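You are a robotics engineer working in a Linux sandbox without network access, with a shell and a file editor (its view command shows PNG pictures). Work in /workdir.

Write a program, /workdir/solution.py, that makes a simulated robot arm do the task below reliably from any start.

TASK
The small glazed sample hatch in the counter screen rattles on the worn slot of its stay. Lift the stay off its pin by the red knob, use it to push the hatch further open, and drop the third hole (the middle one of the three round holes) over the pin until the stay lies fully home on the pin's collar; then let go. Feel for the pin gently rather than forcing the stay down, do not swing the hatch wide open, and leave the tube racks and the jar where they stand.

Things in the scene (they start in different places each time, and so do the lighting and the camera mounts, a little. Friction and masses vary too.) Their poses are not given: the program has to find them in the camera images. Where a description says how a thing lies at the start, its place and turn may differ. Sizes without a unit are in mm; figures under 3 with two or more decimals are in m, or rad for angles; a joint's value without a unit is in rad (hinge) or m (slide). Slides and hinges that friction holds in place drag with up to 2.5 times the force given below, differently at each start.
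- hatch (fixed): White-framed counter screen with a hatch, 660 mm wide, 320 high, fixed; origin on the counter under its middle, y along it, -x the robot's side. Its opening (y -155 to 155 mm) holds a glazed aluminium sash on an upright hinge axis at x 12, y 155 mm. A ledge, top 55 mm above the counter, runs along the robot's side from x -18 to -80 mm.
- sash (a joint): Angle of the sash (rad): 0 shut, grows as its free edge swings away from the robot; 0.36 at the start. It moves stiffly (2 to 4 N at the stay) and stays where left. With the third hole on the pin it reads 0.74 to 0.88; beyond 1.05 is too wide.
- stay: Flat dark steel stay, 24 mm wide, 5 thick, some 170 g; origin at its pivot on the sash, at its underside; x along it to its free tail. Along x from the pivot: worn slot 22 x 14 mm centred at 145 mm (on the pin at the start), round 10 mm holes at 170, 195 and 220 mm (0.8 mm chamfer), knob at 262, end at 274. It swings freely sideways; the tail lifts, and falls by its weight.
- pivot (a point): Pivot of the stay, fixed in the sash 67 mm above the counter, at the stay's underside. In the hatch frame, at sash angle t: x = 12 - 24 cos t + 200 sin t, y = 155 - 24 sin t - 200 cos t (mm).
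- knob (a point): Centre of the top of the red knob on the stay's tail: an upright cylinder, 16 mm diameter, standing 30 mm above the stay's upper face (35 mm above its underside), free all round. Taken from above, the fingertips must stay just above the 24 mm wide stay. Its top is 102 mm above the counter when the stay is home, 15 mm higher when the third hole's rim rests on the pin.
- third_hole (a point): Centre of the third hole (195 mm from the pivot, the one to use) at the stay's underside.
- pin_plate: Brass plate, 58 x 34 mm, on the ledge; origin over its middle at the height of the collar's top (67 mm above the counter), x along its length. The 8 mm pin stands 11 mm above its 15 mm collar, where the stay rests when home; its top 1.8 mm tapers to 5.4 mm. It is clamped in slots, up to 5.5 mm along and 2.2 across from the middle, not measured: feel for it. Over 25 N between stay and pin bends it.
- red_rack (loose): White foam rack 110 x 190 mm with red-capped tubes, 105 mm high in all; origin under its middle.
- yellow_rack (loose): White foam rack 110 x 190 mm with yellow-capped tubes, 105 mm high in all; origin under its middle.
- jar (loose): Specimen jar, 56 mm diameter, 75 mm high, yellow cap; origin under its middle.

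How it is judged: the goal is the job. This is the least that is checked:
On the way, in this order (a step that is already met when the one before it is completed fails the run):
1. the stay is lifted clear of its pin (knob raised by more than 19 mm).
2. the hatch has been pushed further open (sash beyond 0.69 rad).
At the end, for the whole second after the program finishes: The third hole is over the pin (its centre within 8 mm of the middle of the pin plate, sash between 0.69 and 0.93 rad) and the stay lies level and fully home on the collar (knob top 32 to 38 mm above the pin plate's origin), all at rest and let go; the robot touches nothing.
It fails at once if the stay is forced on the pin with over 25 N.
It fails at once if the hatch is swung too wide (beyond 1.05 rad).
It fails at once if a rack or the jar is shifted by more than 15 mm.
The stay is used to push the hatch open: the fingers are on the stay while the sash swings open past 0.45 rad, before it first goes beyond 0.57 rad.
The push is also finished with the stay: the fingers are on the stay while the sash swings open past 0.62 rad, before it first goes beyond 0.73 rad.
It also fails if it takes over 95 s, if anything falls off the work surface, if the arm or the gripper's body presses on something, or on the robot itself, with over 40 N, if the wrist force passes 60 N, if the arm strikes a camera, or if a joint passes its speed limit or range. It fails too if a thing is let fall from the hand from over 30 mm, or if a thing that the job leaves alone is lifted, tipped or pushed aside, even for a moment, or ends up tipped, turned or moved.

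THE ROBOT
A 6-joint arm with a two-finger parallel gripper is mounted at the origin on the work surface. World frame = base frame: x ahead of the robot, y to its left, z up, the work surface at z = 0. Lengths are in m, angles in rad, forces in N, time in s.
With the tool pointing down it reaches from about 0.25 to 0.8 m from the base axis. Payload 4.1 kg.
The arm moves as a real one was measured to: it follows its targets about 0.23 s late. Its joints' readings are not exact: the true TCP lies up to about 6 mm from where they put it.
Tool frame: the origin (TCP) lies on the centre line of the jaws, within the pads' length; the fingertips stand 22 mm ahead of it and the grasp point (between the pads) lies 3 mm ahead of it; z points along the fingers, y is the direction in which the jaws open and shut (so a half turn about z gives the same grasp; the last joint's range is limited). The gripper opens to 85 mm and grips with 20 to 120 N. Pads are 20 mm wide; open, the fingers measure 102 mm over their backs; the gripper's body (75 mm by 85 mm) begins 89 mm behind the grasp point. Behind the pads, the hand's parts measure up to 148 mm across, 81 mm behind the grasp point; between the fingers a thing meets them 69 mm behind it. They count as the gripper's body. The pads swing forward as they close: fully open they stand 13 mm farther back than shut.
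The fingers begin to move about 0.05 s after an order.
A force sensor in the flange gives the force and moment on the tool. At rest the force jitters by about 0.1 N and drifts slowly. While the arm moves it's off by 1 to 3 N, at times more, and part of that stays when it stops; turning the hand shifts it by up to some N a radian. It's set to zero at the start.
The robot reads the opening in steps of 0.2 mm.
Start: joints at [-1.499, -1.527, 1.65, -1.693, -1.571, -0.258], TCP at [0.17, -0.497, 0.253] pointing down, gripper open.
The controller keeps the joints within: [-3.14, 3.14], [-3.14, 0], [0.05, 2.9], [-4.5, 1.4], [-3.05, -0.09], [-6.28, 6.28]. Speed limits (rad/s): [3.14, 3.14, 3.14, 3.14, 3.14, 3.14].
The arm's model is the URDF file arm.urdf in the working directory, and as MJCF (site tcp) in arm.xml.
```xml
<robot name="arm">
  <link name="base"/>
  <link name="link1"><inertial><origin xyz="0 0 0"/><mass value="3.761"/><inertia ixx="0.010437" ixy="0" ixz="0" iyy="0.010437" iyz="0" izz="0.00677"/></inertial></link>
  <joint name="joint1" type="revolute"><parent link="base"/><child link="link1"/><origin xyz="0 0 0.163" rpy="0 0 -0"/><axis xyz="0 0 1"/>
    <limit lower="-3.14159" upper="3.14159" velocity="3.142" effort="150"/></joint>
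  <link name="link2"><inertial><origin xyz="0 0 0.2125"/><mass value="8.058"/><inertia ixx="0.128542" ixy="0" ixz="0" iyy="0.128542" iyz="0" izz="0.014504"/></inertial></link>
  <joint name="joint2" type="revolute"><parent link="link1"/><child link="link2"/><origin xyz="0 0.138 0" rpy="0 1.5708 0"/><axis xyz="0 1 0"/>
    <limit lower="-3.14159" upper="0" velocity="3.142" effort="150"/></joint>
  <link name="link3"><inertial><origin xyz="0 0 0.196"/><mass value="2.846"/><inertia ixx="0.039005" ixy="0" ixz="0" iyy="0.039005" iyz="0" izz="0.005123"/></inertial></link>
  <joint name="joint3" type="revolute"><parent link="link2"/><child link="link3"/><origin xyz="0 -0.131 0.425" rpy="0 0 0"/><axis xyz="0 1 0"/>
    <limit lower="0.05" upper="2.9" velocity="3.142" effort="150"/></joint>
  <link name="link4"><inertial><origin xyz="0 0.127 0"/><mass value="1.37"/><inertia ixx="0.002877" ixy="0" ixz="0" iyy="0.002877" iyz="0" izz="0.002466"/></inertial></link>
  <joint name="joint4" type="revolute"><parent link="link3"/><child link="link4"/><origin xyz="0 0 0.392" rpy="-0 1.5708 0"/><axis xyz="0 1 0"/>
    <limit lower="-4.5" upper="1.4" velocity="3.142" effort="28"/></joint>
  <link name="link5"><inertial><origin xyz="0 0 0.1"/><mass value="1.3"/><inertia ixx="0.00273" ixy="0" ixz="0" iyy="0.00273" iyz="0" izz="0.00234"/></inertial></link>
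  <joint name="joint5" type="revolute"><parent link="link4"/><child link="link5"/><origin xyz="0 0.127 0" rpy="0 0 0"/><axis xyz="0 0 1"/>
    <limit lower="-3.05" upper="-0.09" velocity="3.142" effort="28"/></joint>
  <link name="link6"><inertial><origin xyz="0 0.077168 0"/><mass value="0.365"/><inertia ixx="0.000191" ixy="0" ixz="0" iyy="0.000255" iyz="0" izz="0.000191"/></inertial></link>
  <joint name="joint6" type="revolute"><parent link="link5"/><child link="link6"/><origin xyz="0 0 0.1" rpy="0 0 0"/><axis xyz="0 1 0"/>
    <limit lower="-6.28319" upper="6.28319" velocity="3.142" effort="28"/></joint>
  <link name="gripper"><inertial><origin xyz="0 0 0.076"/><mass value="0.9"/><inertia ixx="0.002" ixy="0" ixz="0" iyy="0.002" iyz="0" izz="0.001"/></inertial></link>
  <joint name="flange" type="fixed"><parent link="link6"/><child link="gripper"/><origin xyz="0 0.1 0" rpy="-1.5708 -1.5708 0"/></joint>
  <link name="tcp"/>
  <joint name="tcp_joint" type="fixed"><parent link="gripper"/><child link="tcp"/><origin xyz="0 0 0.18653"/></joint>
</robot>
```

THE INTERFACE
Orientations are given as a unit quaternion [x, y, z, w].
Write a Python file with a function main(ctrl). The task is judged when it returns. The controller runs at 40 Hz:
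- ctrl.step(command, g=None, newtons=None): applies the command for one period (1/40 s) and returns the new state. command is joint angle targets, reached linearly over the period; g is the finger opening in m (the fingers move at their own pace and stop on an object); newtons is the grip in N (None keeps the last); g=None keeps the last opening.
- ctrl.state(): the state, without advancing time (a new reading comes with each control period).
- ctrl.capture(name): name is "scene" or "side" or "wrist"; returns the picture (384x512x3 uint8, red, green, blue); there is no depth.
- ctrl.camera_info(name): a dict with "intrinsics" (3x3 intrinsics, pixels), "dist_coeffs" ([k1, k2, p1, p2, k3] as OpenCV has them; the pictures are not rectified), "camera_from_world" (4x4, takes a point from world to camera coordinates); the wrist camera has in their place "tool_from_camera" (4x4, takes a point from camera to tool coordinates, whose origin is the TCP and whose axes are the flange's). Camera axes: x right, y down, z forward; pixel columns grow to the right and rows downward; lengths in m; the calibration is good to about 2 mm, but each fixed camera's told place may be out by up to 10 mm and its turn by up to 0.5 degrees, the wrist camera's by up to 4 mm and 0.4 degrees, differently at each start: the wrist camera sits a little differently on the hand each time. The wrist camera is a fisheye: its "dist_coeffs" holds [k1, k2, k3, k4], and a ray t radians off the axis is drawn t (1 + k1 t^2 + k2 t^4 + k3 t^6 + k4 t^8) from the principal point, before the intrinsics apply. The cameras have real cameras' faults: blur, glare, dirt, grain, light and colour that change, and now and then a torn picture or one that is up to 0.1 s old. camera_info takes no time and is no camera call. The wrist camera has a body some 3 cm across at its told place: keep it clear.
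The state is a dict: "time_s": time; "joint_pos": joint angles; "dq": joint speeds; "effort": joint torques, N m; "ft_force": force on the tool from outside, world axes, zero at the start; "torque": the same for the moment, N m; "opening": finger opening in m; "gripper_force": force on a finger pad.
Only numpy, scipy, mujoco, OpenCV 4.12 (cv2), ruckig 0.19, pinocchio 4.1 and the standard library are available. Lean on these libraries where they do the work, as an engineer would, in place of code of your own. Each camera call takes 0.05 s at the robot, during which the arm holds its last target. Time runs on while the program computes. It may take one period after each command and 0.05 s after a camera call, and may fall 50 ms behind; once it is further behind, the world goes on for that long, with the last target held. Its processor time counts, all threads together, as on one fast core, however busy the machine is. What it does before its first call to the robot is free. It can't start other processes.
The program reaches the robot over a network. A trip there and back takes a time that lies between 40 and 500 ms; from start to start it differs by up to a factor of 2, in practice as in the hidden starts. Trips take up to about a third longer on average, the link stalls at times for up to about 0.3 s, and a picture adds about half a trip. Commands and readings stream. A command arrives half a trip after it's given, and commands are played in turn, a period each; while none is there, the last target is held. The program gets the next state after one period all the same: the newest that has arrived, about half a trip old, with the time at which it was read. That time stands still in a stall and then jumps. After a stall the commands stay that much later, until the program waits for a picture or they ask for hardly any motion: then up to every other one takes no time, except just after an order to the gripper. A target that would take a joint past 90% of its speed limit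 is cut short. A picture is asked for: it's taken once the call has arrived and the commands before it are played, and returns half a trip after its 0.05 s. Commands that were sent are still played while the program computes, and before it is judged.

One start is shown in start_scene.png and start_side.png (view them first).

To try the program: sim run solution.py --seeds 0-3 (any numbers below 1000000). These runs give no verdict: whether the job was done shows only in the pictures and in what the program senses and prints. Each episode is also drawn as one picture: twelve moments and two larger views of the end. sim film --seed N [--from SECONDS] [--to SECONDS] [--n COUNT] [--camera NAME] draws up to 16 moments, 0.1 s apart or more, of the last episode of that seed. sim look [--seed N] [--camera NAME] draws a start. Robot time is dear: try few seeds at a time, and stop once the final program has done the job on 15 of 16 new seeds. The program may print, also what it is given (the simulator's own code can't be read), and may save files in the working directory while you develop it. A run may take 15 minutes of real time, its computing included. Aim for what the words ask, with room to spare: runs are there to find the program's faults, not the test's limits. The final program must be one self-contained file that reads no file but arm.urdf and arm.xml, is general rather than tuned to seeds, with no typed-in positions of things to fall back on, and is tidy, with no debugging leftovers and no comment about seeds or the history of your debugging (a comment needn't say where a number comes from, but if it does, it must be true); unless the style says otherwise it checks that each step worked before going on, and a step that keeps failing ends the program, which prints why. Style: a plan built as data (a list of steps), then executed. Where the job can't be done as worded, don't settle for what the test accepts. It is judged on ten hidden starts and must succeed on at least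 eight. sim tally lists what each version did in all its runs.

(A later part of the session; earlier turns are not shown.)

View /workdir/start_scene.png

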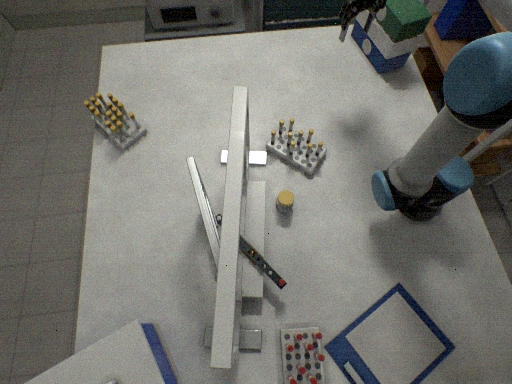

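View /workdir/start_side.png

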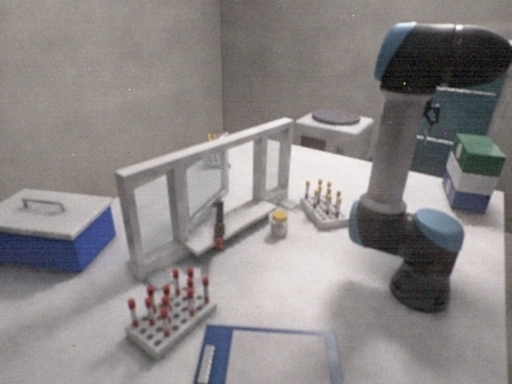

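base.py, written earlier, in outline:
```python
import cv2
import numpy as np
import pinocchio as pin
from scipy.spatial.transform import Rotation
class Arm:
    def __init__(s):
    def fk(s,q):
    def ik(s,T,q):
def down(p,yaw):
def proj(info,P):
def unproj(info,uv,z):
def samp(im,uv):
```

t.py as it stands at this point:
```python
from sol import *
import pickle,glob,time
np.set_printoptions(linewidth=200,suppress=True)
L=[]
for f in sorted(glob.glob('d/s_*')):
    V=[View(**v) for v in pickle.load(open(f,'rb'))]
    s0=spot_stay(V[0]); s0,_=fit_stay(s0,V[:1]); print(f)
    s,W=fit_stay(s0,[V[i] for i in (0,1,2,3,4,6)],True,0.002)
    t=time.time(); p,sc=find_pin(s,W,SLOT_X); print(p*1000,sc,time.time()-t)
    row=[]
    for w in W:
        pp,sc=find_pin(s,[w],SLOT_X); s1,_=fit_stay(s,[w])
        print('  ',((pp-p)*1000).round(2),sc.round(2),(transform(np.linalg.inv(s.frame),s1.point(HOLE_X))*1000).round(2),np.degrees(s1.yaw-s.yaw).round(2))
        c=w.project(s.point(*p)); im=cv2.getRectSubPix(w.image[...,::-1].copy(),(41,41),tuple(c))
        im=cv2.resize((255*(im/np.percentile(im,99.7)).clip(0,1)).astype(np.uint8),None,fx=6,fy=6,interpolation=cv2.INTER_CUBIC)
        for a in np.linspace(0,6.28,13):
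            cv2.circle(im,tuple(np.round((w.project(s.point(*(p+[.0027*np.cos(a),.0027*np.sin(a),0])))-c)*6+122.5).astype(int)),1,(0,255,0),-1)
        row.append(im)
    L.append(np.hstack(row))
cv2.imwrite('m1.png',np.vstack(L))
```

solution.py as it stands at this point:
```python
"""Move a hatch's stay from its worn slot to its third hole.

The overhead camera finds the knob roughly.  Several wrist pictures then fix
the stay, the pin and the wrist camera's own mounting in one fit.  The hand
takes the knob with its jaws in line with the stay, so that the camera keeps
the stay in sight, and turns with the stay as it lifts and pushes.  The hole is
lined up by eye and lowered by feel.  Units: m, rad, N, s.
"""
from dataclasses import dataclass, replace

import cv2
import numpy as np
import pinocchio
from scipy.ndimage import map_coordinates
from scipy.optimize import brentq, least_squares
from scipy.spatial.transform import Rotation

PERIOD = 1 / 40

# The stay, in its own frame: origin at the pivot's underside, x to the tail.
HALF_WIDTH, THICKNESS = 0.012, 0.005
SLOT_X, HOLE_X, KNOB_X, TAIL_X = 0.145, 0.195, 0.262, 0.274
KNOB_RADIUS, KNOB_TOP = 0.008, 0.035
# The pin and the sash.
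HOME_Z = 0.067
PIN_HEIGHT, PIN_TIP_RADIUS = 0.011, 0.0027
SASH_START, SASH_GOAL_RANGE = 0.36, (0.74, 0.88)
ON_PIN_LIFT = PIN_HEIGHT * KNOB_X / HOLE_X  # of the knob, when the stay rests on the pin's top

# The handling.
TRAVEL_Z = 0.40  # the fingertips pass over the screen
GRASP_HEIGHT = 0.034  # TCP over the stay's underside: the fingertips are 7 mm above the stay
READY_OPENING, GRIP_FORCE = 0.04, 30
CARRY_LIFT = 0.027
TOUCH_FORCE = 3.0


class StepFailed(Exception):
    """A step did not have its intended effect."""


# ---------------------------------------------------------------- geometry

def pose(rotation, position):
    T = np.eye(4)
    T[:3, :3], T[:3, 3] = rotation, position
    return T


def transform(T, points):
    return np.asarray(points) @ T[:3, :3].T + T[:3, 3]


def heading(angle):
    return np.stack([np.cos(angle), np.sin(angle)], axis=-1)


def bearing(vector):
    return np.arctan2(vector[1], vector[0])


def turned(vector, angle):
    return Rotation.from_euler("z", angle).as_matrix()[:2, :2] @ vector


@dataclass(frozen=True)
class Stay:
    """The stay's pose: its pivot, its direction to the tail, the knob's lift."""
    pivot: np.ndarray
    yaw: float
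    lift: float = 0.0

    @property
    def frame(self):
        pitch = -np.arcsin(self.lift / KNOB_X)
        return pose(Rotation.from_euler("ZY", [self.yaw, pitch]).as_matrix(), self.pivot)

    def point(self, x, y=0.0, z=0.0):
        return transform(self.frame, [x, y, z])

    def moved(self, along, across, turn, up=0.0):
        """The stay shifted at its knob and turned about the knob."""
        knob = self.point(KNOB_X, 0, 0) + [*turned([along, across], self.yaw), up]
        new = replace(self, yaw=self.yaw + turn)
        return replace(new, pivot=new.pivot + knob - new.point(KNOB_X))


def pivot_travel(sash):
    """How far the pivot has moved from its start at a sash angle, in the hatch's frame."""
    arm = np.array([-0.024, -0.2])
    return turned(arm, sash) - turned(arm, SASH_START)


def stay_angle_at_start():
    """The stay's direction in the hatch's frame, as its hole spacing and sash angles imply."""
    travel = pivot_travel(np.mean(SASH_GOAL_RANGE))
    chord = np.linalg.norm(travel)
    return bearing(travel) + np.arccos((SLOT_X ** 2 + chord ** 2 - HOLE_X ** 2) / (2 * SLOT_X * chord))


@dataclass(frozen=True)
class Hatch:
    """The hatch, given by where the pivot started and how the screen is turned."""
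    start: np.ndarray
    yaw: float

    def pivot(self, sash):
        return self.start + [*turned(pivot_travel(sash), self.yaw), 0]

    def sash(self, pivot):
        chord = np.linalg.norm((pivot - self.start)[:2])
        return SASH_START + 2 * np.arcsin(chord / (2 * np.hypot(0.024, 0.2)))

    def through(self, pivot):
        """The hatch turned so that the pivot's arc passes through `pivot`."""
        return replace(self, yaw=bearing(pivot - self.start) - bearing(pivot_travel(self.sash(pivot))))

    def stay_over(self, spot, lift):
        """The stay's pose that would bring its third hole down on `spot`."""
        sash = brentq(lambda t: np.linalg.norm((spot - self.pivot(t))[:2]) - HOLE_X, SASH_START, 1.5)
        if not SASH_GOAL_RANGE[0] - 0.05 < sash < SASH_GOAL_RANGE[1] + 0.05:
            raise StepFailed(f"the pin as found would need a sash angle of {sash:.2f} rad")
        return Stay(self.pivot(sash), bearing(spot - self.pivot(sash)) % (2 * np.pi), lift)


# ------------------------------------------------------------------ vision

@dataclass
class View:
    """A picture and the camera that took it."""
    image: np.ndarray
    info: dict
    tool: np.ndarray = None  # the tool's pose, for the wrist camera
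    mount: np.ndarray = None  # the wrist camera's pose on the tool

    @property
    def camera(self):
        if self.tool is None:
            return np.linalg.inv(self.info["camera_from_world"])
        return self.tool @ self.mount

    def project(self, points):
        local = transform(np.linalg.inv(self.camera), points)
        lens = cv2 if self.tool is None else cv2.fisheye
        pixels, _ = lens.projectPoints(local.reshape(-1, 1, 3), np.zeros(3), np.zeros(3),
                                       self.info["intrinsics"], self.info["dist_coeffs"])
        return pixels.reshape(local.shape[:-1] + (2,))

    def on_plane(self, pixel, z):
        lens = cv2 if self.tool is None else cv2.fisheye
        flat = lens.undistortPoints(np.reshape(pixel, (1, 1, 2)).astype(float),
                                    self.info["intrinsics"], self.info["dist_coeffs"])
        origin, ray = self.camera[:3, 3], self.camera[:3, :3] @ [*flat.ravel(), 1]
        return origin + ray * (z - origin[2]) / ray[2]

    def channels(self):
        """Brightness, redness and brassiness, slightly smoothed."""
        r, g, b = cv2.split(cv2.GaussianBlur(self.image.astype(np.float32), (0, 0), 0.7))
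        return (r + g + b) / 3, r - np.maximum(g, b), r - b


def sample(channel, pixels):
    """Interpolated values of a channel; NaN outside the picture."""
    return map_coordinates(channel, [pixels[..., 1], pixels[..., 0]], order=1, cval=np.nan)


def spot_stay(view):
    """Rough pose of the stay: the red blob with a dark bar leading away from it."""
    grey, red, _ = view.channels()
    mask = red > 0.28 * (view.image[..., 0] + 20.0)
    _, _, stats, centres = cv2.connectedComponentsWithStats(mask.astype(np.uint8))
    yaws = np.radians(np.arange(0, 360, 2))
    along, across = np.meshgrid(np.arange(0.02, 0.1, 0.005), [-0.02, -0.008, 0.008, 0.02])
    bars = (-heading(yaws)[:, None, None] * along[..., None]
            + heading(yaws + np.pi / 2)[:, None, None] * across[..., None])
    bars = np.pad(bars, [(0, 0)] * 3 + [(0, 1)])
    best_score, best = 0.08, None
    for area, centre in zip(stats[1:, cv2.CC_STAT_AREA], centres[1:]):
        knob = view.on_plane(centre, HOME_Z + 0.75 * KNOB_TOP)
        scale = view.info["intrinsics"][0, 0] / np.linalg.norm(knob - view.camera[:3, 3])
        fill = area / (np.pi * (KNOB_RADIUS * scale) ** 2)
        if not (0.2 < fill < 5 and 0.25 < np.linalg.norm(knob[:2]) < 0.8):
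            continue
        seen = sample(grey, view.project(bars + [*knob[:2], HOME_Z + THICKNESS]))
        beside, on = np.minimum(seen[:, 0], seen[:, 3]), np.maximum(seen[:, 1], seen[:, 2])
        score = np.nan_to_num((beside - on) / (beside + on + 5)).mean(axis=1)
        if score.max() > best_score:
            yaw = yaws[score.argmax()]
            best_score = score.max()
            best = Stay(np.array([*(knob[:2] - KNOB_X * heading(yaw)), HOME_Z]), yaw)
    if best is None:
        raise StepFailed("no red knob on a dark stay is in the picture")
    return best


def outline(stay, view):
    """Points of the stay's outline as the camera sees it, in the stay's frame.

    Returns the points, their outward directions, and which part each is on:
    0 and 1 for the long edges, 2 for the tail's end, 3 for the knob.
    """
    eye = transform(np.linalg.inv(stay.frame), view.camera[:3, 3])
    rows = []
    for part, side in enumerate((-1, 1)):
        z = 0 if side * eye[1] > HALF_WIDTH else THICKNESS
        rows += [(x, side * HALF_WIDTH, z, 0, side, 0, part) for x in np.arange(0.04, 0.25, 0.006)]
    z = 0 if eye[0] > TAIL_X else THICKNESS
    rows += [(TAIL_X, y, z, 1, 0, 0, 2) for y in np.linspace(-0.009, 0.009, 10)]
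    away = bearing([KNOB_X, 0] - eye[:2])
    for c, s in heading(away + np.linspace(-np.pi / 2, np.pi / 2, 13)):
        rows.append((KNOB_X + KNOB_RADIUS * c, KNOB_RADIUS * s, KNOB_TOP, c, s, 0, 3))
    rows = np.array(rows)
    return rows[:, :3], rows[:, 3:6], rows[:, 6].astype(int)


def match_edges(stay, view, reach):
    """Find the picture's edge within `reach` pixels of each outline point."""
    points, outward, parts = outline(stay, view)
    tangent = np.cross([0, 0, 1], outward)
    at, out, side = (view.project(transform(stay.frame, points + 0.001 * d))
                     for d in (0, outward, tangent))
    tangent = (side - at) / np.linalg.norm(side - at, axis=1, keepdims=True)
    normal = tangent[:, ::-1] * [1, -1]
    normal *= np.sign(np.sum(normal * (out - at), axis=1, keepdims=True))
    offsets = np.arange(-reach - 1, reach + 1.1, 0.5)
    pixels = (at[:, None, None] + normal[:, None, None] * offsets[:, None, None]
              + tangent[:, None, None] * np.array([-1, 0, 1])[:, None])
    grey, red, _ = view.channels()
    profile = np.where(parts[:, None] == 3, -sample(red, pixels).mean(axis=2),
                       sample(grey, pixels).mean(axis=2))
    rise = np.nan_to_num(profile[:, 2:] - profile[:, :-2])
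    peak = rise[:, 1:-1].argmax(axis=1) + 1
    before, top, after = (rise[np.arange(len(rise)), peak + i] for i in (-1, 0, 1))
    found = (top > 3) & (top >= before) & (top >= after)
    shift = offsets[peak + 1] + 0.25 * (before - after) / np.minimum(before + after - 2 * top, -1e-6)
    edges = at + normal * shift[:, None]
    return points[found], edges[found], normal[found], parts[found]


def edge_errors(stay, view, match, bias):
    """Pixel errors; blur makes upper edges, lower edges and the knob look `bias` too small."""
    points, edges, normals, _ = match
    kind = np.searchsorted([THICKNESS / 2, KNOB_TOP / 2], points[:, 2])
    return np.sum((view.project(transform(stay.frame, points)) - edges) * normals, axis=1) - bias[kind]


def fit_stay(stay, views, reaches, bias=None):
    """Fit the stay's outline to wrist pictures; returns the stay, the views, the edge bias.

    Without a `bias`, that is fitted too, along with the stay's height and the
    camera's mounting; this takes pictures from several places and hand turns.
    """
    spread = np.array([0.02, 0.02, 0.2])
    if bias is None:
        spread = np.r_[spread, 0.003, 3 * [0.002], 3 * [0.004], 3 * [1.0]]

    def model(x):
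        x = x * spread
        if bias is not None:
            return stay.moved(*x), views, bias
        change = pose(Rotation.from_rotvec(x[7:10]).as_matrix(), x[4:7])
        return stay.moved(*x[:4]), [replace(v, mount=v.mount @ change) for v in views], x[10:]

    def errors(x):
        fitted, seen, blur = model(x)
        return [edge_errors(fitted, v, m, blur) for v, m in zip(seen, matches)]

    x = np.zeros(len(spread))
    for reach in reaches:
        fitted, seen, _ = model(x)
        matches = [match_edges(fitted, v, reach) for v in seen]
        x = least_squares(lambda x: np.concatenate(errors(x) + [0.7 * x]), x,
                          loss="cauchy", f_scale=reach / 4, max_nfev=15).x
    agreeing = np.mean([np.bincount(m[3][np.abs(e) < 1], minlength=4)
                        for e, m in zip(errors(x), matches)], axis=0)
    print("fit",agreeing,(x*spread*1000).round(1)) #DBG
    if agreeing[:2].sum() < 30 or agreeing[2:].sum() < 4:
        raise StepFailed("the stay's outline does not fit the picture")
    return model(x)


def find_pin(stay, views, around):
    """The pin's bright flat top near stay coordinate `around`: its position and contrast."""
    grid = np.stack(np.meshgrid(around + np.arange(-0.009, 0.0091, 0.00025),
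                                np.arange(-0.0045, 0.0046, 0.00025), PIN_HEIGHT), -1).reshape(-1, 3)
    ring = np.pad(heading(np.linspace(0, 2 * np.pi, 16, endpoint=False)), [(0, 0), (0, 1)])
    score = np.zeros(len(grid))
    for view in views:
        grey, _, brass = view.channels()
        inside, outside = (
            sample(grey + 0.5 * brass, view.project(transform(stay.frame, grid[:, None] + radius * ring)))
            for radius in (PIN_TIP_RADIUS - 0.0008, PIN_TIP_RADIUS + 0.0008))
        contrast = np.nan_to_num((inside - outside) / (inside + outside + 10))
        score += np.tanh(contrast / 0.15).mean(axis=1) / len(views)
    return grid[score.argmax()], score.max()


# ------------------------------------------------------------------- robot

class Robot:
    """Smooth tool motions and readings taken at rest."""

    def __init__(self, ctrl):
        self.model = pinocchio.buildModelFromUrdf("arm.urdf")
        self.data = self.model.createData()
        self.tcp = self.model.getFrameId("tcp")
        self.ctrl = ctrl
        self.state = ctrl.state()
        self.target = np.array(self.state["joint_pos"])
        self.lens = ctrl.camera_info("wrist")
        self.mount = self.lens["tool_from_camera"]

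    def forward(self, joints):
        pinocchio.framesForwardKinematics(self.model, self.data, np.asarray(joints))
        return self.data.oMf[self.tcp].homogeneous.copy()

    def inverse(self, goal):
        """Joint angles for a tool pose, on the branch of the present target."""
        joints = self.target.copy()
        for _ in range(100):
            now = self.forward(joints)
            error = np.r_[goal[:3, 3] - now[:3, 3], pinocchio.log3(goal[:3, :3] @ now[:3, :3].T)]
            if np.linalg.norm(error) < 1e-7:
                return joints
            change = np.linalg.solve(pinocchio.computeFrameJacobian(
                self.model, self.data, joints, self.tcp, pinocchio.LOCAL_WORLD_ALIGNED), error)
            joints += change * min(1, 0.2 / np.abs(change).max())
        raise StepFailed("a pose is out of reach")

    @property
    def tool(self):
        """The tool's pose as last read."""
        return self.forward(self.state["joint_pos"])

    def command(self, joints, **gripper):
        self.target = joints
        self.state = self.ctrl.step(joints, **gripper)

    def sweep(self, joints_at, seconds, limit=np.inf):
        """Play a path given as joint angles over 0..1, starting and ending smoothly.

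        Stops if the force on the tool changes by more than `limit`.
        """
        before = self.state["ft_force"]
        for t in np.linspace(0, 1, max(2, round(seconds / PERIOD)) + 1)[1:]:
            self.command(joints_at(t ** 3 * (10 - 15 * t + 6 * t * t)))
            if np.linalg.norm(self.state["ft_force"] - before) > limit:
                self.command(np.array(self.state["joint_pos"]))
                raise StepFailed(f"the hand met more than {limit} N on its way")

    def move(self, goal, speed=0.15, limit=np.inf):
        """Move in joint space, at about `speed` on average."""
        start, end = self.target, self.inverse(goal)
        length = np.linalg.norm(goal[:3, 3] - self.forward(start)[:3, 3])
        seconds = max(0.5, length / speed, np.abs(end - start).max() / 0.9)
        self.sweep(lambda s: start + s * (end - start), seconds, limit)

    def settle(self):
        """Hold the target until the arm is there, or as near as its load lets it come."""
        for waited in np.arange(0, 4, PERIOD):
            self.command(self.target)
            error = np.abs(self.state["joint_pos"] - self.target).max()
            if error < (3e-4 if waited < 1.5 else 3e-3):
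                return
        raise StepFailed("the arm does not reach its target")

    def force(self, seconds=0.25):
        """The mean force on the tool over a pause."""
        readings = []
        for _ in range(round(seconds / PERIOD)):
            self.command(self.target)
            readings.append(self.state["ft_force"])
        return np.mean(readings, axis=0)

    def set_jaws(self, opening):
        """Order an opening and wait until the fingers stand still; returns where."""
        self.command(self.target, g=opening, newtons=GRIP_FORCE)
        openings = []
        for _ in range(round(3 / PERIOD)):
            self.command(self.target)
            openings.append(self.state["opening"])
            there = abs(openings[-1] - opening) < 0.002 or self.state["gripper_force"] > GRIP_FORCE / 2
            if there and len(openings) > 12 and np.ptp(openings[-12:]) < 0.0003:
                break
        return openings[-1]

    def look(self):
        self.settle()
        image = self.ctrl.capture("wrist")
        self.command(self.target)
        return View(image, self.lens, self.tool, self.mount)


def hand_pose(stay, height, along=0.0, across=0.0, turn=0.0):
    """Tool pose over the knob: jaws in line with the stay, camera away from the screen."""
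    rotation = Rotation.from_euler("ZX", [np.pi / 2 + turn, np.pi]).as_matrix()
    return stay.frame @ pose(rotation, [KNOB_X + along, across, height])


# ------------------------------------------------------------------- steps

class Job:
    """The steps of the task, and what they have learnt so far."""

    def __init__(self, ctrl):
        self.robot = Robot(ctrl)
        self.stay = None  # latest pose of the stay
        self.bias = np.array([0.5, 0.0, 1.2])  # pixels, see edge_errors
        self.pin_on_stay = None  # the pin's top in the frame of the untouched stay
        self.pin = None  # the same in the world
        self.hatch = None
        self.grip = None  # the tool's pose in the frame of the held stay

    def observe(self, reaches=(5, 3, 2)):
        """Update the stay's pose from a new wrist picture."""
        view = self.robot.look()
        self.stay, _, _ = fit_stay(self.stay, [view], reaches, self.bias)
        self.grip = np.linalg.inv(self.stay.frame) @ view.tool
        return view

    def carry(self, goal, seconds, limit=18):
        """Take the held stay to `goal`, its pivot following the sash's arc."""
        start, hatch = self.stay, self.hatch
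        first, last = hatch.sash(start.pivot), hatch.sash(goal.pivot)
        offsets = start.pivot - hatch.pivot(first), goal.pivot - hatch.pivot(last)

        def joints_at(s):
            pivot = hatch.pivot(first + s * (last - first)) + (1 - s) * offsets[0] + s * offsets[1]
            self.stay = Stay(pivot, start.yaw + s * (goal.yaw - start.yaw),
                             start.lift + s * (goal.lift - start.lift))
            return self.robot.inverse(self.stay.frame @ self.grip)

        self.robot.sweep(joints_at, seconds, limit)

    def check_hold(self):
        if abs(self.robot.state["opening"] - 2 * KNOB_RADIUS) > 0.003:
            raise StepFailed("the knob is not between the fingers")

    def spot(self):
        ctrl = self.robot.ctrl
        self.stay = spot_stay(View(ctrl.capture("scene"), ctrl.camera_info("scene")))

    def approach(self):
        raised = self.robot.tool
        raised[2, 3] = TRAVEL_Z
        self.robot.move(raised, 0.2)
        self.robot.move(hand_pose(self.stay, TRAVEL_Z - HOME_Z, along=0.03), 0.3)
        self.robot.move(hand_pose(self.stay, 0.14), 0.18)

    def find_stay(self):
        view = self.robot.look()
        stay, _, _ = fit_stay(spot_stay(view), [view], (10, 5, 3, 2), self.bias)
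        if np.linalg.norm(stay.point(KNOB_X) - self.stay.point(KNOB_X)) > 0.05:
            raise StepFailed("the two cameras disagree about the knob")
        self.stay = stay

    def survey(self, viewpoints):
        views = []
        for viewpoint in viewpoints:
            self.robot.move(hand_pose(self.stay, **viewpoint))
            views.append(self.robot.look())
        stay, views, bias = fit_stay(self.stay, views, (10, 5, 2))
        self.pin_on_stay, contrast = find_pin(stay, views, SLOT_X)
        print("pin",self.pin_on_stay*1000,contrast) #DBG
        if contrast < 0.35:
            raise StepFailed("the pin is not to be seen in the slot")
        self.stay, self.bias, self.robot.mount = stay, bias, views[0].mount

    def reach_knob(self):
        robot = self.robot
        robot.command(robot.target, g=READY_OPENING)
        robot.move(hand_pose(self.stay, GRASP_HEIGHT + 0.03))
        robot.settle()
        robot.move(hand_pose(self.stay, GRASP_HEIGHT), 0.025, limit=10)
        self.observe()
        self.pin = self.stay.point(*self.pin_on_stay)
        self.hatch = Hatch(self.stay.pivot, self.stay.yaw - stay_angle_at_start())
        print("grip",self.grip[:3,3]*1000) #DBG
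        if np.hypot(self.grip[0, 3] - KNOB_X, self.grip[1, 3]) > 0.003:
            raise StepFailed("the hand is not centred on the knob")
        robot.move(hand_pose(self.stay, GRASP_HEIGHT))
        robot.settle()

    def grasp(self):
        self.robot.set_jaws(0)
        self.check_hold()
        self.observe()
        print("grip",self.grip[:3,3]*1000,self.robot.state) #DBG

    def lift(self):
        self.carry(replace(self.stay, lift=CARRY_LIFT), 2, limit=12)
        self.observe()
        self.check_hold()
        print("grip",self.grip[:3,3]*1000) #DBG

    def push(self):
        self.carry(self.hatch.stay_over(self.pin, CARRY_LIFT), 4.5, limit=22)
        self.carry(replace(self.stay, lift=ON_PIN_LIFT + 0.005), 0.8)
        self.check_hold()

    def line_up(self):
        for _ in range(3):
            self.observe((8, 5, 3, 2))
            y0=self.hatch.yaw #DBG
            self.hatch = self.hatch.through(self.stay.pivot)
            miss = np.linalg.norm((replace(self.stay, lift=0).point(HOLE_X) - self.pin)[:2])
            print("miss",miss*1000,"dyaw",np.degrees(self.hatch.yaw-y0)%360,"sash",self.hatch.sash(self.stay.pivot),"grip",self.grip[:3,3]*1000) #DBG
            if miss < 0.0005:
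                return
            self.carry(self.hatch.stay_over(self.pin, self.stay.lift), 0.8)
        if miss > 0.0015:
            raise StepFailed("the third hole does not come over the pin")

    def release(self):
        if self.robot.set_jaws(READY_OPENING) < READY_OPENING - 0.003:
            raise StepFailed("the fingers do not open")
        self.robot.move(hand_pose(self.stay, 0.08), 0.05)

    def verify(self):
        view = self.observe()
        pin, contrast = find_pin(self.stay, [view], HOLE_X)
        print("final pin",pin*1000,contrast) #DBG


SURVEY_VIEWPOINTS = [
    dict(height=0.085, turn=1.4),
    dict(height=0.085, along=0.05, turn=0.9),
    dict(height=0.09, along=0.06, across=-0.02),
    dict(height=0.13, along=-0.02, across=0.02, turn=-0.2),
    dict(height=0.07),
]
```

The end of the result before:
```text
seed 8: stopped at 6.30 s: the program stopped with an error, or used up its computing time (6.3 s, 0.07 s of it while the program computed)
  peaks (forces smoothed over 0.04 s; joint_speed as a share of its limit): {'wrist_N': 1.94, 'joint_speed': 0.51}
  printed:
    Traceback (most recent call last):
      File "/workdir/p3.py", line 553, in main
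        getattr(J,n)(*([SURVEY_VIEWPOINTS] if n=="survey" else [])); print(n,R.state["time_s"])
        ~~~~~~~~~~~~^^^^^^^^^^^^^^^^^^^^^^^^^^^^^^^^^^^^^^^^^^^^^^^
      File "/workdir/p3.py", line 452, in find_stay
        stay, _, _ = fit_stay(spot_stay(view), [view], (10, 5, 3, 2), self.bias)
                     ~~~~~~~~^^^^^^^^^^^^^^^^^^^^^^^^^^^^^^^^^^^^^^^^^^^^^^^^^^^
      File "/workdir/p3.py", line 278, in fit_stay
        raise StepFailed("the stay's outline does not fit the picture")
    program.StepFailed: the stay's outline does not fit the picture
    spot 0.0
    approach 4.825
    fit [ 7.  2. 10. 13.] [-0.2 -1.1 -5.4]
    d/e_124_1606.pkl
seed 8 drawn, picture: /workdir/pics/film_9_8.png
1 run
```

```bash
cd /workdir; cat > t.py <<'E'
from solution import *
import pickle
from base import Arm
r=pickle.load(open('d/e_124_1606.pkl','rb')); n,i,im=r['im'][1]; I=r['info']['wrist']
v=View(im,I,Arm().fk(r['log'][i][1]['joint_pos']),I['tool_from_camera']); s=spot_stay(v)
o=cv2.resize(im[...,::-1],None,fx=3,fy=3)
for p in v.project(transform(s.frame,outline(s,v)[0])): cv2.circle(o,tuple((p*3+1).astype(int)),1,(0,255,0),-1)
cv2.imwrite('m1.png',o); print(s, spot_stay(View(r['im'][0][2],r['info']['scene'])))
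E
python3 t.py
```

View /workdir/m1.png

```text
Stay(pivot=array([ 0.68588249, -0.06163092,  0.067     ]), yaw=np.float64(2.5830872929516078), lift=0.0) Stay(pivot=array([ 0.68477336, -0.08618243,  0.067     ]), yaw=np.float64(2.478367537831948), lift=0.0)
```

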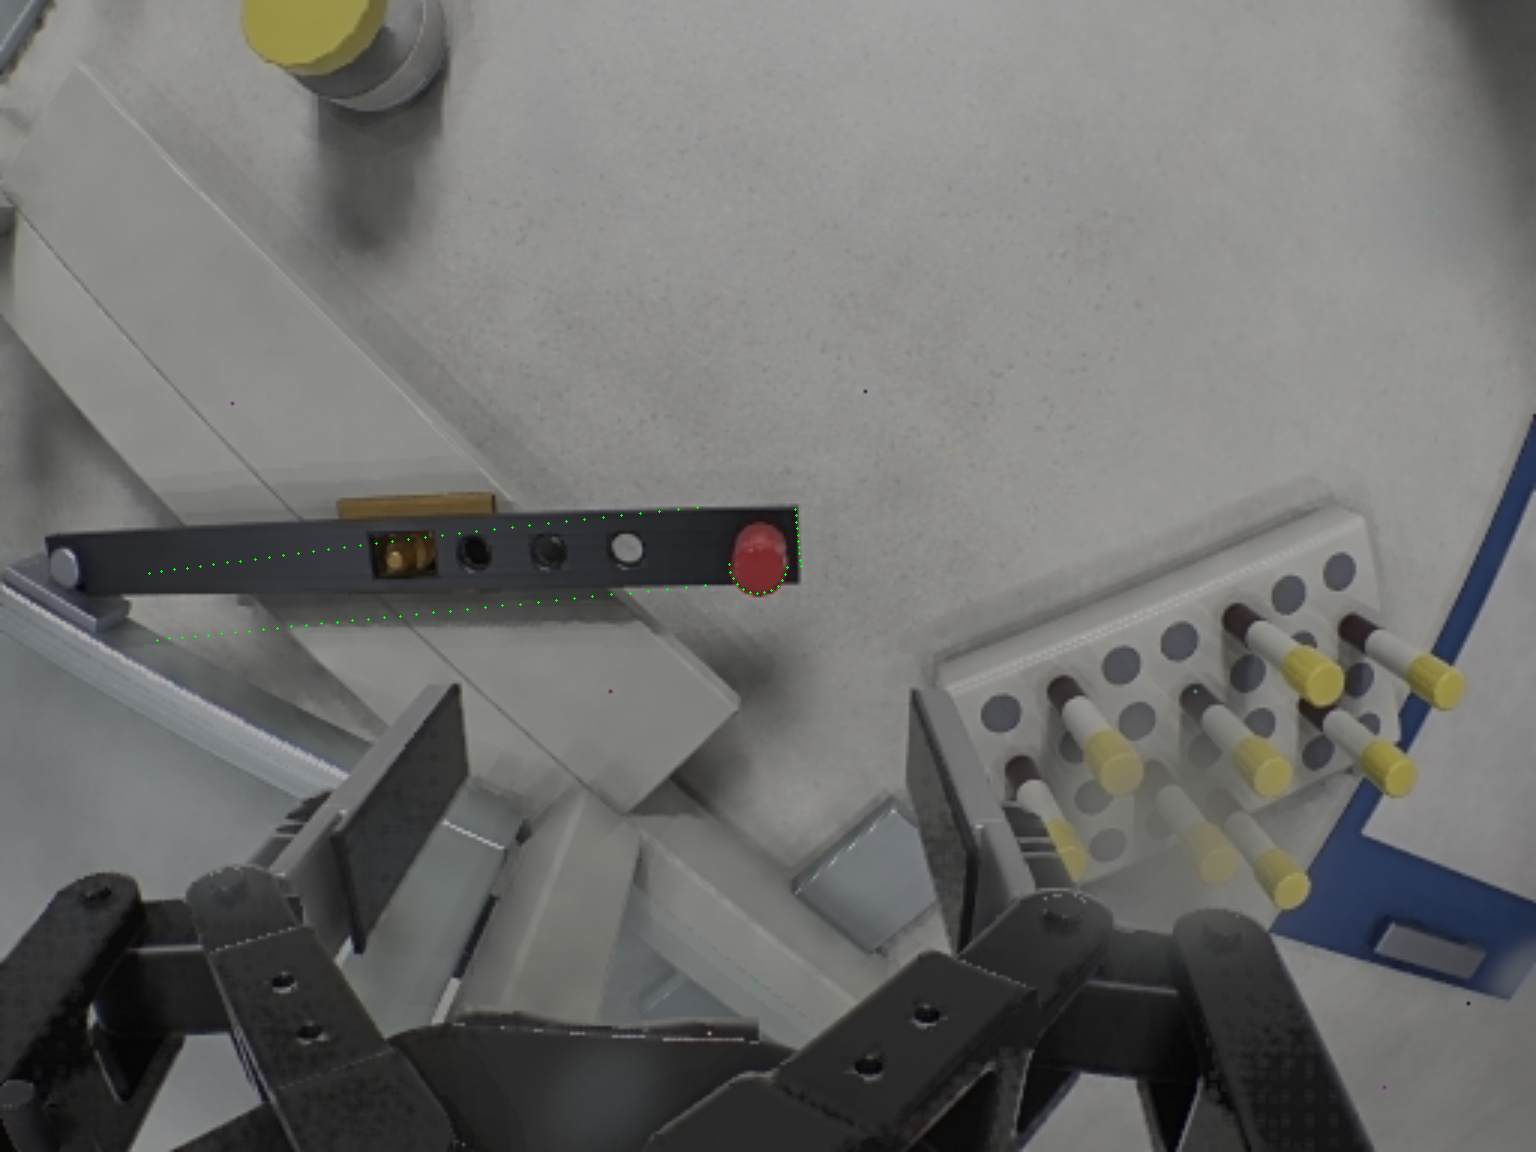

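```bash
cd /workdir; python3 - <<'E'
s=open('solution.py').read()
a=s.index('def fit_stay'); b=s.index('def find_pin')
s=s[:a]+'''def snap_to_bar(stay, view):
    """Shift and turn the stay onto the darkest bar of its width nearby."""
    step = 0.0005
    xs, ys = np.arange(0.04, 0.25, 0.005), np.arange(-120, 121) * step
    plane = np.stack(np.meshgrid(xs, ys, THICKNESS, indexing="ij"), -1)[:, :, 0]
    strip = sample(view.channels()[0], view.project(transform(stay.frame, plane)))
    beside, on = np.roll(strip, -4, axis=1), np.roll(strip, 4, axis=1)
    rising = np.tanh(np.nan_to_num(4 * (beside - on) / (beside + on + 5)))
    half = round(HALF_WIDTH / step)
    bar = np.roll(rising, -half, axis=1) - np.roll(rising, half, axis=1)
    across, turn = np.meshgrid(np.arange(-0.009, 0.0091, step), np.arange(-0.14, 0.14, 0.003))
    lines = across[..., None] + turn[..., None] * (xs - KNOB_X)
    best = bar[np.arange(len(xs)), np.round((lines - ys[0]) / step).astype(int)].sum(axis=-1).argmax()
    return stay.moved(0, across.flat[best], turn.flat[best])


def robust_fit(errors, spread):
    """Parameters that minimise pixel `errors`, each expected within its `spread` of zero."""
    return spread * least_squares(lambda x: np.r_[errors(x * spread), 0.7 * x], np.zeros(len(spread)),
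                                  loss="cauchy", f_scale=0.6, max_nfev=20).x


def track_stay(stay, view, bias):
    """Fit the stay's place and direction to one picture; returns it and the matched edges."""
    stay = snap_to_bar(stay, view)
    for end_reach in (10, 4, 2):
        match = match_edges(stay, view, end_reach)
        stay = stay.moved(*robust_fit(lambda x: edge_errors(stay.moved(*x), view, match, bias),
                                      np.array([0.02, 0.02, 0.2])))
    agreeing = np.bincount(match[3][np.abs(edge_errors(stay, view, match, bias)) < 1.2], minlength=4)
    print("fit",agreeing) #DBG
    if agreeing[:2].sum() < 25 or agreeing[2:].sum() < 4:
        raise StepFailed("the stay's outline does not fit the picture")
    return stay, match


def calibrate(stay, views, matches):
    """Fit the stay, the wrist camera's mounting and the edge bias to views from several places."""
    def model(x):
        change = pose(Rotation.from_rotvec(x[7:10]).as_matrix(), x[4:7])
        return stay.moved(*x[:4]), [replace(v, mount=v.mount @ change) for v in views], x[10:]

    def errors(x):
        fitted, seen, bias = model(x)
        return np.concatenate([edge_errors(fitted, v, m, bias) for v, m in zip(seen, matches)])

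    x = robust_fit(errors, np.r_[0.02, 0.02, 0.2, 0.003, 3 * [0.002], 3 * [0.004], 3 * [1.0]])
    print("cal",(x*1000).round(1),np.mean(np.abs(errors(x)) < 1)) #DBG
    if np.mean(np.abs(errors(x)) < 1) < 0.6:
        raise StepFailed("the wrist pictures do not agree with each other")
    return model(x)


'''+s[b:]
s=s.replace('''def match_edges(stay, view, reach):
    """Find the picture's edge within `reach` pixels of each outline point."""''','''def match_edges(stay, view, end_reach):
    """Find the picture's edge near each outline point; for the tail, within `end_reach` pixels."""''')
s=s.replace("np.arange(-reach - 1, reach + 1.1, 0.5)","np.arange(-end_reach - 1, end_reach + 1.1, 0.5)")
s=s.replace('''    peak = rise[:, 1:-1].argmax(axis=1) + 1
''','''    allowed = np.abs(offsets[2:-2]) <= np.where(parts < 2, 3, end_reach)[:, None]
    peak = (rise[:, 1:-1] * allowed).argmax(axis=1) + 1
''')
s=s.replace("def observe(self, reaches=(5, 3, 2)):","def observe(self):").replace("self.stay, _, _ = fit_stay(self.stay, [view], reaches, self.bias)","self.stay, _ = track_stay(self.stay, view, self.bias)")
s=s.replace("stay, _, _ = fit_stay(spot_stay(view), [view], (10, 5, 3, 2), self.bias)","stay, _ = track_stay(spot_stay(view), view, self.bias)").replace("self.observe((8, 5, 3, 2))","self.observe()")
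s=s.replace('''        stay, views, bias = fit_stay(self.stay, views, (10, 5, 2))
''','''        stay, views, bias = calibrate(self.stay, views, [track_stay(self.stay, v, self.bias)[1] for v in views])
''')
open('solution.py','w').write(s)
E
cat >> t.py <<'E'
np.set_printoptions(linewidth=200,suppress=True)
B=np.array([.5,0,1.2]); print(track_stay(s,v,B)[0])
import glob,time
for f in sorted(glob.glob('d/s_*')):
    V=[View(**v) for v in pickle.load(open(f,'rb'))]
    s0,_=track_stay(spot_stay(V[0]),V[0],B); V=[V[i] for i in (0,1,2,3,6)]
    t=time.time();M=[track_stay(s0,v,B)[1] for v in V]; print(time.time()-t)
    s,W,b=calibrate(s0,V,M); print(s.point(KNOB_X),np.degrees(s.yaw),find_pin(s,W,SLOT_X),time.time()-t)
print(np.degrees(stay_angle_at_start())%360)
E
python3 t.py
```

```text
Stay(pivot=array([ 0.68588249, -0.06163092,  0.067     ]), yaw=np.float64(2.5830872929516078), lift=0.0) Stay(pivot=array([ 0.68477336, -0.08618243,  0.067     ]), yaw=np.float64(2.478367537831948), lift=0.0)
fit [27 35 10 13]
Stay(pivot=array([ 0.67435985, -0.07878059,  0.067     ]), yaw=np.float64(2.4992409188225335), lift=0.0)
fit [33 35 10 13]
fit [33 35 10 13]
fit [14 23  3 13]
fit [26 24 10 13]
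fit [23 26 10 13]
fit [30  7 10 13]
0.1488192081451416
cal [  -0.4   -0.2  -11.5   -0.4    1.5   -0.3   -0.2   -2.4   -8.4   11.2 1016.3  250.  1519.3] 0.9552631578947368
[ 0.46239137 -0.05310258  0.06664497] 138.09352687254625 (array([ 0.14525, -0.00175,  0.011  ]), np.float64(0.7160618007183075)) 0.261995792388916
fit [35 35 10 13]
fit [35 35 10 13]
fit [16 24  3 13]
fit [29 24 10 13]
fit [23 26 10 13]
fit [34 19 10 13]
0.10621929168701172
cal [  -1.3    0.6  -12.7   -0.    -1.1   -0.7   -0.2   -1.1   -1.6   12.   919.3   18.5 1389. ] 0.9717223650385605
[0.51591234 0.0302085  0.0669696 ] 133.37289055030388 (array([ 0.148  , -0.00025,  0.011  ]), np.float64(0.7990398406982422)) 0.2185049057006836
fit [35 15 10 13]
fit [35 15 10 13]
fit [25 13  3 13]
fit [28  6 10 13]
fit [23  9 10 13]
fit [34  9 10 13]
0.1128084659576416
cal [   0.1    0.1  -15.4   -0.2    3.4    0.6    0.     0.9  -13.4   16.  1371.4   -8.6 1274.7] 0.9098837209302325
[0.53535693 0.0685765  0.06676641] 129.79565377550475 (array([0.1405, 0.001 , 0.011 ]), np.float64(0.897520437836647)) 0.21984577178955078
fit [35 31 10 13]
fit [35 31 10 13]
fit [14 22  4  1]
fit [28 17 10 13]
fit [24 11 10 10]
fit [33 14 10 13]
0.14088082313537598
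cal [  -1.1   -3.9   -7.7   -3.5   -0.7    3.3   -0.4    0.6   -2.6    8.9  429.4  464.8 1146.1] 0.9668508287292817
[0.56519389 0.0966845  0.06352415] 131.4089867068094 (array([ 0.145  , -0.00175,  0.011  ]), np.float64(0.8880809545516968)) 0.2561335563659668
fit [35 35 10 13]
fit [35 35 10 13]
fit [11 24  5  1]
fit [29 22 10 13]
fit [26 26 10 13]
fit [33 25 10 13]
0.11839461326599121
cal [  -0.4   -2.1  -13.    -4.8    0.4    1.4   -0.3    1.    -2.    12.7  335.7  -48.2 1284.4] 0.9242819843342036
[0.60641861 0.11917413 0.06220222] 126.82772428466784 (array([ 0.1495, -0.001 ,  0.011 ]), np.float64(0.8640767633914948)) 0.25029897689819336
136.6892526376702
```

```bash
cd /workdir; cat > t.py <<'E'
from solution import *
import pickle,glob,io,contextlib
B=np.array([.5,0,1.2]); L=[]
for f in sorted(glob.glob('d/s_*')):
  with contextlib.redirect_stdout(io.StringIO()):
    V=[View(**v) for v in pickle.load(open(f,'rb'))]
    s0,_=track_stay(spot_stay(V[0]),V[0],B); V=[V[i] for i in (0,1,2,3,6)]
    s,W,b=calibrate(s0,V,[track_stay(s0,v,B)[1] for v in V])
    for w in (W[1],W[4]):
        xs,ys=np.arange(0.09,0.29,0.000125),np.arange(-0.02,0.02,0.00025)
        P=np.stack(np.meshgrid(xs,ys,THICKNESS),-1)[:,:,0]
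        uv=w.project(transform(s.frame,P)).astype(np.float32)
        im=cv2.remap(w.image[...,::-1].copy(),uv,None,cv2.INTER_CUBIC); im=(255*(im/np.percentile(im,99)).clip(0,1)**.8).astype(np.uint8)
        for y in (32,128): im[y,::12]=(0,255,0)
        for x in (.134,.156,.165,.175,.19,.2,.215,.225,.274): im[::8,round((x-.09)/.000125)]=(0,255,0)
        L.append(im)
cv2.imwrite('m1.png',np.vstack(L))
E
python3 t.py
```

View /workdir/m1.png

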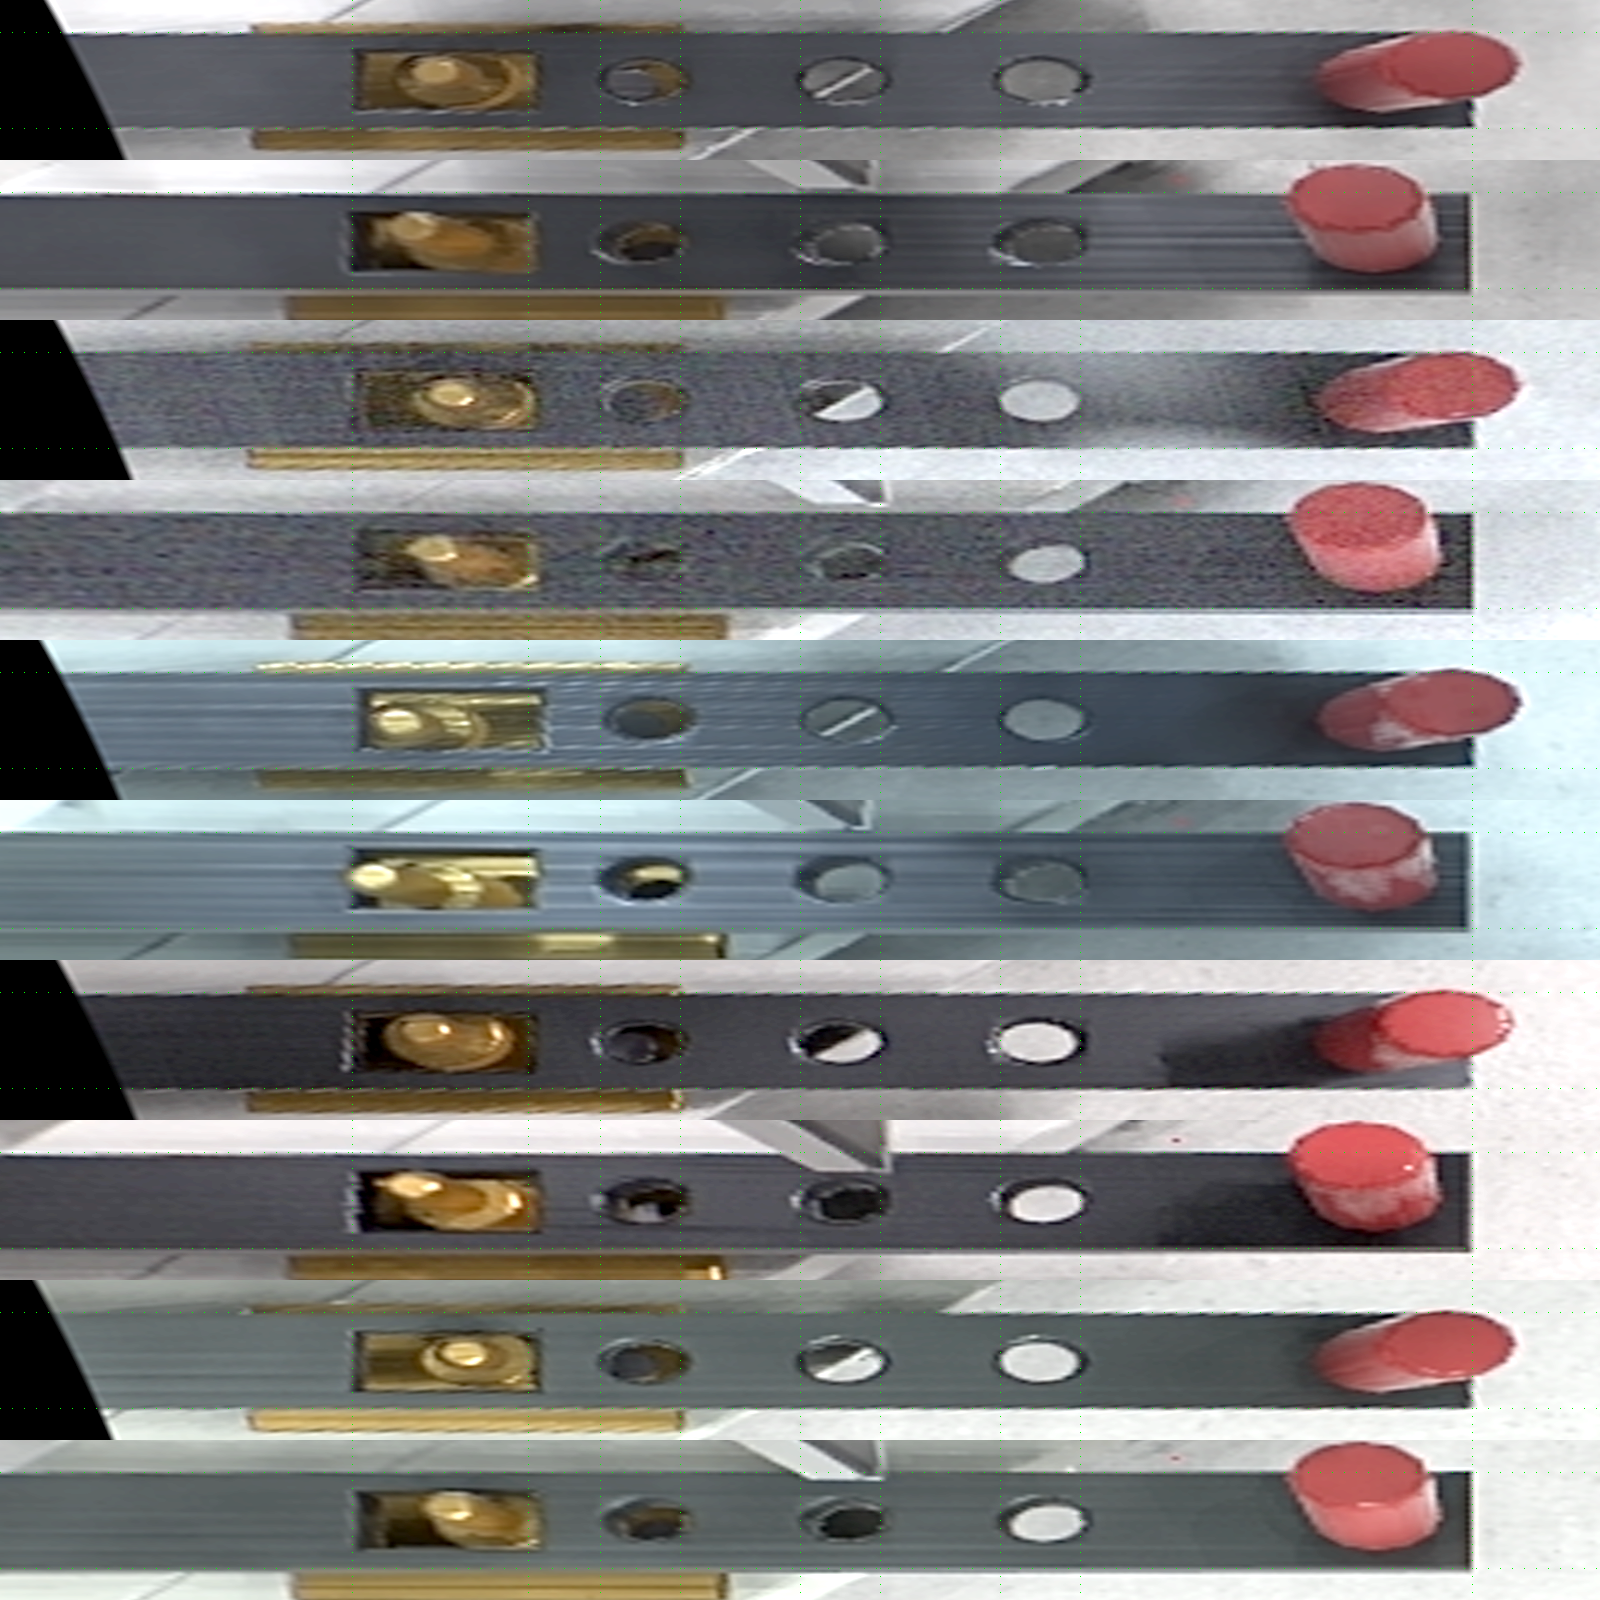

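```bash
cd /workdir; python3 - <<'E'
s=open('solution.py').read()
a=s.index('    eye = transform(np.linalg.inv(stay.frame)'); b=s.index('    away = bearing')
s=s[:a]+'''    eye = transform(np.linalg.inv(stay.frame), view.camera[:3, 3])
    rows = [(x, side * HALF_WIDTH, THICKNESS, 0, side, 0, part)
            for part, side in enumerate((-1, 1)) for x in np.arange(0.04, 0.25, 0.006)]
    rows += [(TAIL_X, y, THICKNESS, 1, 0, 0, 2) for y in np.linspace(-0.009, 0.009, 10)]
'''+s[b:]
a=s.index('    """Pixel errors; blur'); b=s.index('def snap_to_bar')
s=s[:a]+'''    """Pixel errors; blur makes the stay look `bias[0]` and the knob `bias[1]` too small."""
    points, edges, normals, parts = match
    errors = np.sum((view.project(transform(stay.frame, points)) - edges) * normals, axis=1)
    return errors - np.where(parts < 3, bias[0], bias[1])


'''+s[b:]
s=s.replace("3 * [1.0]","2 * [1.0]").replace("np.array([0.5, 0.0, 1.2])","np.array([0.0, 1.0])")
s=s.replace("                       sample(grey, pixels).mean(axis=2))","                       EDGE(sample(grey, pixels).mean(axis=2)))")
s=s.replace("def outline(","EDGE=lambda g:g\ndef outline(")
open('solution.py','w').write(s)
E
cat > t2.py <<'E'
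from solution import *
import solution
import pickle,glob,io,contextlib
np.set_printoptions(linewidth=200,suppress=True,precision=2)
B=np.array([0,1.]); L=[]
for f in sorted(glob.glob('d/s_*')):
 print(f)
 for E in (lambda g:g,lambda g:60*np.log(g+10)):
  solution.EDGE=E
  for idx in ((0,1,2,3,6),(0,1,2,3,4,6)):
   with contextlib.redirect_stdout(io.StringIO()) as o:
    V=[View(**v) for v in pickle.load(open(f,'rb'))]
    s0,_=track_stay(spot_stay(V[0]),V[0],B); V=[V[i] for i in idx]
    try: M=[track_stay(s0,v,B)[1] for v in V]
    except StepFailed: continue
    s,W,b=calibrate(s0,V,M)
   e=[edge_errors(s,w,m,b) for w,m in zip(W,M)]; a=np.concatenate(e)
   print(o.getvalue().splitlines()[-1][22:-14],np.median(abs(a)).round(2),s.point(KNOB_X)*1000,find_pin(s,W,SLOT_X)[0]*1000)
 for x,m in zip(e,M): print('    ',np.array([np.median(x[m[3]==i]) for i in range(4)]))
E
python3 t2.py 2>/dev/null
```

```text
d/s_462_-52.pkl
  -2.4   0.2  -0.1  -0.7  -0.6  -1.7  10.5 -13.4 948.9] 0.97 0.18 [462.39 -53.18  64.59] [144.75  -1.75  11.  ]
0.5   -1.6    0.5    0.5   -0.4    0.7   -3.2   11.    28.8 1039.5] 0.95 0.19 [462.34 -53.12  65.41] [145.25  -2.    11.  ]
  -1.9   0.    0.2  -0.6   0.   -0.9  10.3 225.7 980.8] 0.97 0.19 [462.34 -53.18  65.06] [145.25  -1.75  11.  ]
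0.7   -1.5    0.3    0.5   -0.4    0.6   -2.4   10.8  242.7 1046.2] 0.96 0.18 [462.34 -53.11  65.52] [145.5  -2.   11. ]
     [-0.03 -0.11  0.27 -0.03]
     [-0.13  0.02 -0.76  0.2 ]
     [ 0.08  0.14 -0.18  0.12]
     [ 0.18  0.13 -0.32 -0.39]
     [-0.09  0.09 -0.38  0.01]
     [ 0.03  0.12 -0.12 -0.01]
d/s_515_31.pkl
0.5   -0.7   -1.2   -0.7   -0.5   -1.    -0.7   10.3 -112.  11 0.15 [515.95  30.31  66.26] [147.5  -0.5  11. ]
1.5   -0.6   -1.1   -0.4   -0.4   -0.7   -1.3   11.4  -95.1 1116.5] 0. 0.16 [515.97  30.39  66.37] [147.5  -0.5  11. ]
0.3   -0.6   -1.    -0.6   -0.4   -0.7   -1.1    9.7   66.3 1199.4] 0.99 0.15 [515.89  30.32  66.44] [147.5   -0.25  11.  ]
1.4   -0.5   -1.    -0.5   -0.4   -0.7   -1.3   10.9   87.6 1175.6] 0.97 0.17 [515.93  30.41  66.46] [147.5  -0.5  11. ]
     [-0.11 -0.1   0.16 -0.09]
     [-0.02 -0.02 -0.38  0.19]
     [ 0.04  0.15 -0.27 -0.01]
     [ 0.07 -0.06  0.02 -0.23]
     [ 0.15  0.14 -0.43  0.1 ]
     [-0.02  0.16  0.04  0.15]
d/s_535_68.pkl
  -2.4   1.8   0.   -0.7   0.9  -5.4  14.4  42.  985.3] 0.88 0.21 [535.56  68.48  64.59] [139.75   1.25  11.  ]
  -2.6   1.9  -0.1  -0.7   0.6  -5.9  15.1   2.4 904.4] 0.86 0.22 [535.56  68.46  64.38] [139.75   1.25  11.  ]
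  -2.5   1.6  -0.1  -0.7   0.7  -4.4  13.9 163.5 974.4] 0.91 0.18 [535.61  68.43  64.47] [140.   1.  11.]
  -2.7   1.7  -0.1  -0.7   0.5  -4.9  14.8 101.5 885.9] 0.8 0.21 [535.62  68.43  64.25] [139.75   1.    11.  ]
     [ 0.05  0.15 -0.01 -0.03]
     [-0.12  0.02 -0.74  0.22]
     [ 0.16  0.21 -0.17  0.16]
     [ 0.06  0.24 -0.12 -0.34]
     [-0.1  -2.48 -0.55 -0.18]
     [-0.1   0.15  0.14  0.15]
d/s_561_94.pkl
  -5.5  -1.4   2.2  -0.2  -3.3  -0.2   6.8 -71.  745.6] 0.94 0.23 [565.57  96.57  61.52] [144.5  -2.   11. ]
8.    -5.7   -1.2    2.3   -0.2   -3.3   -1.4    8.3 -106.   716.6] 0.93 0.24 [565.63  96.64  61.33] [144.5  -2.   11. ]
  -5.3  -1.3   2.1  -0.2  -3.3  -0.5   6.  203.4 840.2] 0.95 0.18 [565.61  96.49  61.7 ] [144.75  -2.    11.  ]
  -5.6  -1.3   2.2  -0.2  -3.1  -0.7   7.4 175.3 787.6] 0.93 0.2 [565.66  96.58  61.42] [144.5  -2.   11. ]
     [ 0.04 -0.03  0.33  0.  ]
     [ 0.02 -0.06 -1.03 -0.07]
     [0.05 0.13 0.25 0.13]
     [ 0.1   0.14 -1.   -0.27]
     [-0.09 -1.6  -0.11  0.21]
     [-0.13  0.03  0.33  0.04]
d/s_604_117.pkl
2.4   -8.1   -0.5    0.7   -0.2   -0.3    1.5   11.6 -545.4  702.3] 0.92 0.23 [606.86 119.1   58.89] [148.5   -1.25  11.  ]
2.8   -7.7   -0.4    1.1   -0.1    0.5    1.1   12.2 -557.9  670.8] 0.90 0.24 [606.86 119.17  59.3 ] [148.75  -1.25  11.  ]
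1.1   -7.3   -0.8    0.8   -0.2   -0.3    2.5   11.3 -218.1  894.7] 0.94 0.22 [606.89 119.07  59.74] [149.    -1.25  11.  ]
1.8   -7.2   -0.8    1.1   -0.2    0.2    2.3   12.2 -227.3  836.7] 0.89 0.23 [606.91 119.13  59.82] [149.    -1.25  11.  ]
     [0.07 0.05 0.42 0.03]
     [-0.8   0.05 -6.33  3.17]
     [-0.05  0.    0.09  0.01]
     [-0.09 -0.29 -0.21 -0.04]
     [-0.06 -1.23 -0.1  -0.13]
     [-0.1  -0.07  0.12  0.02]
```

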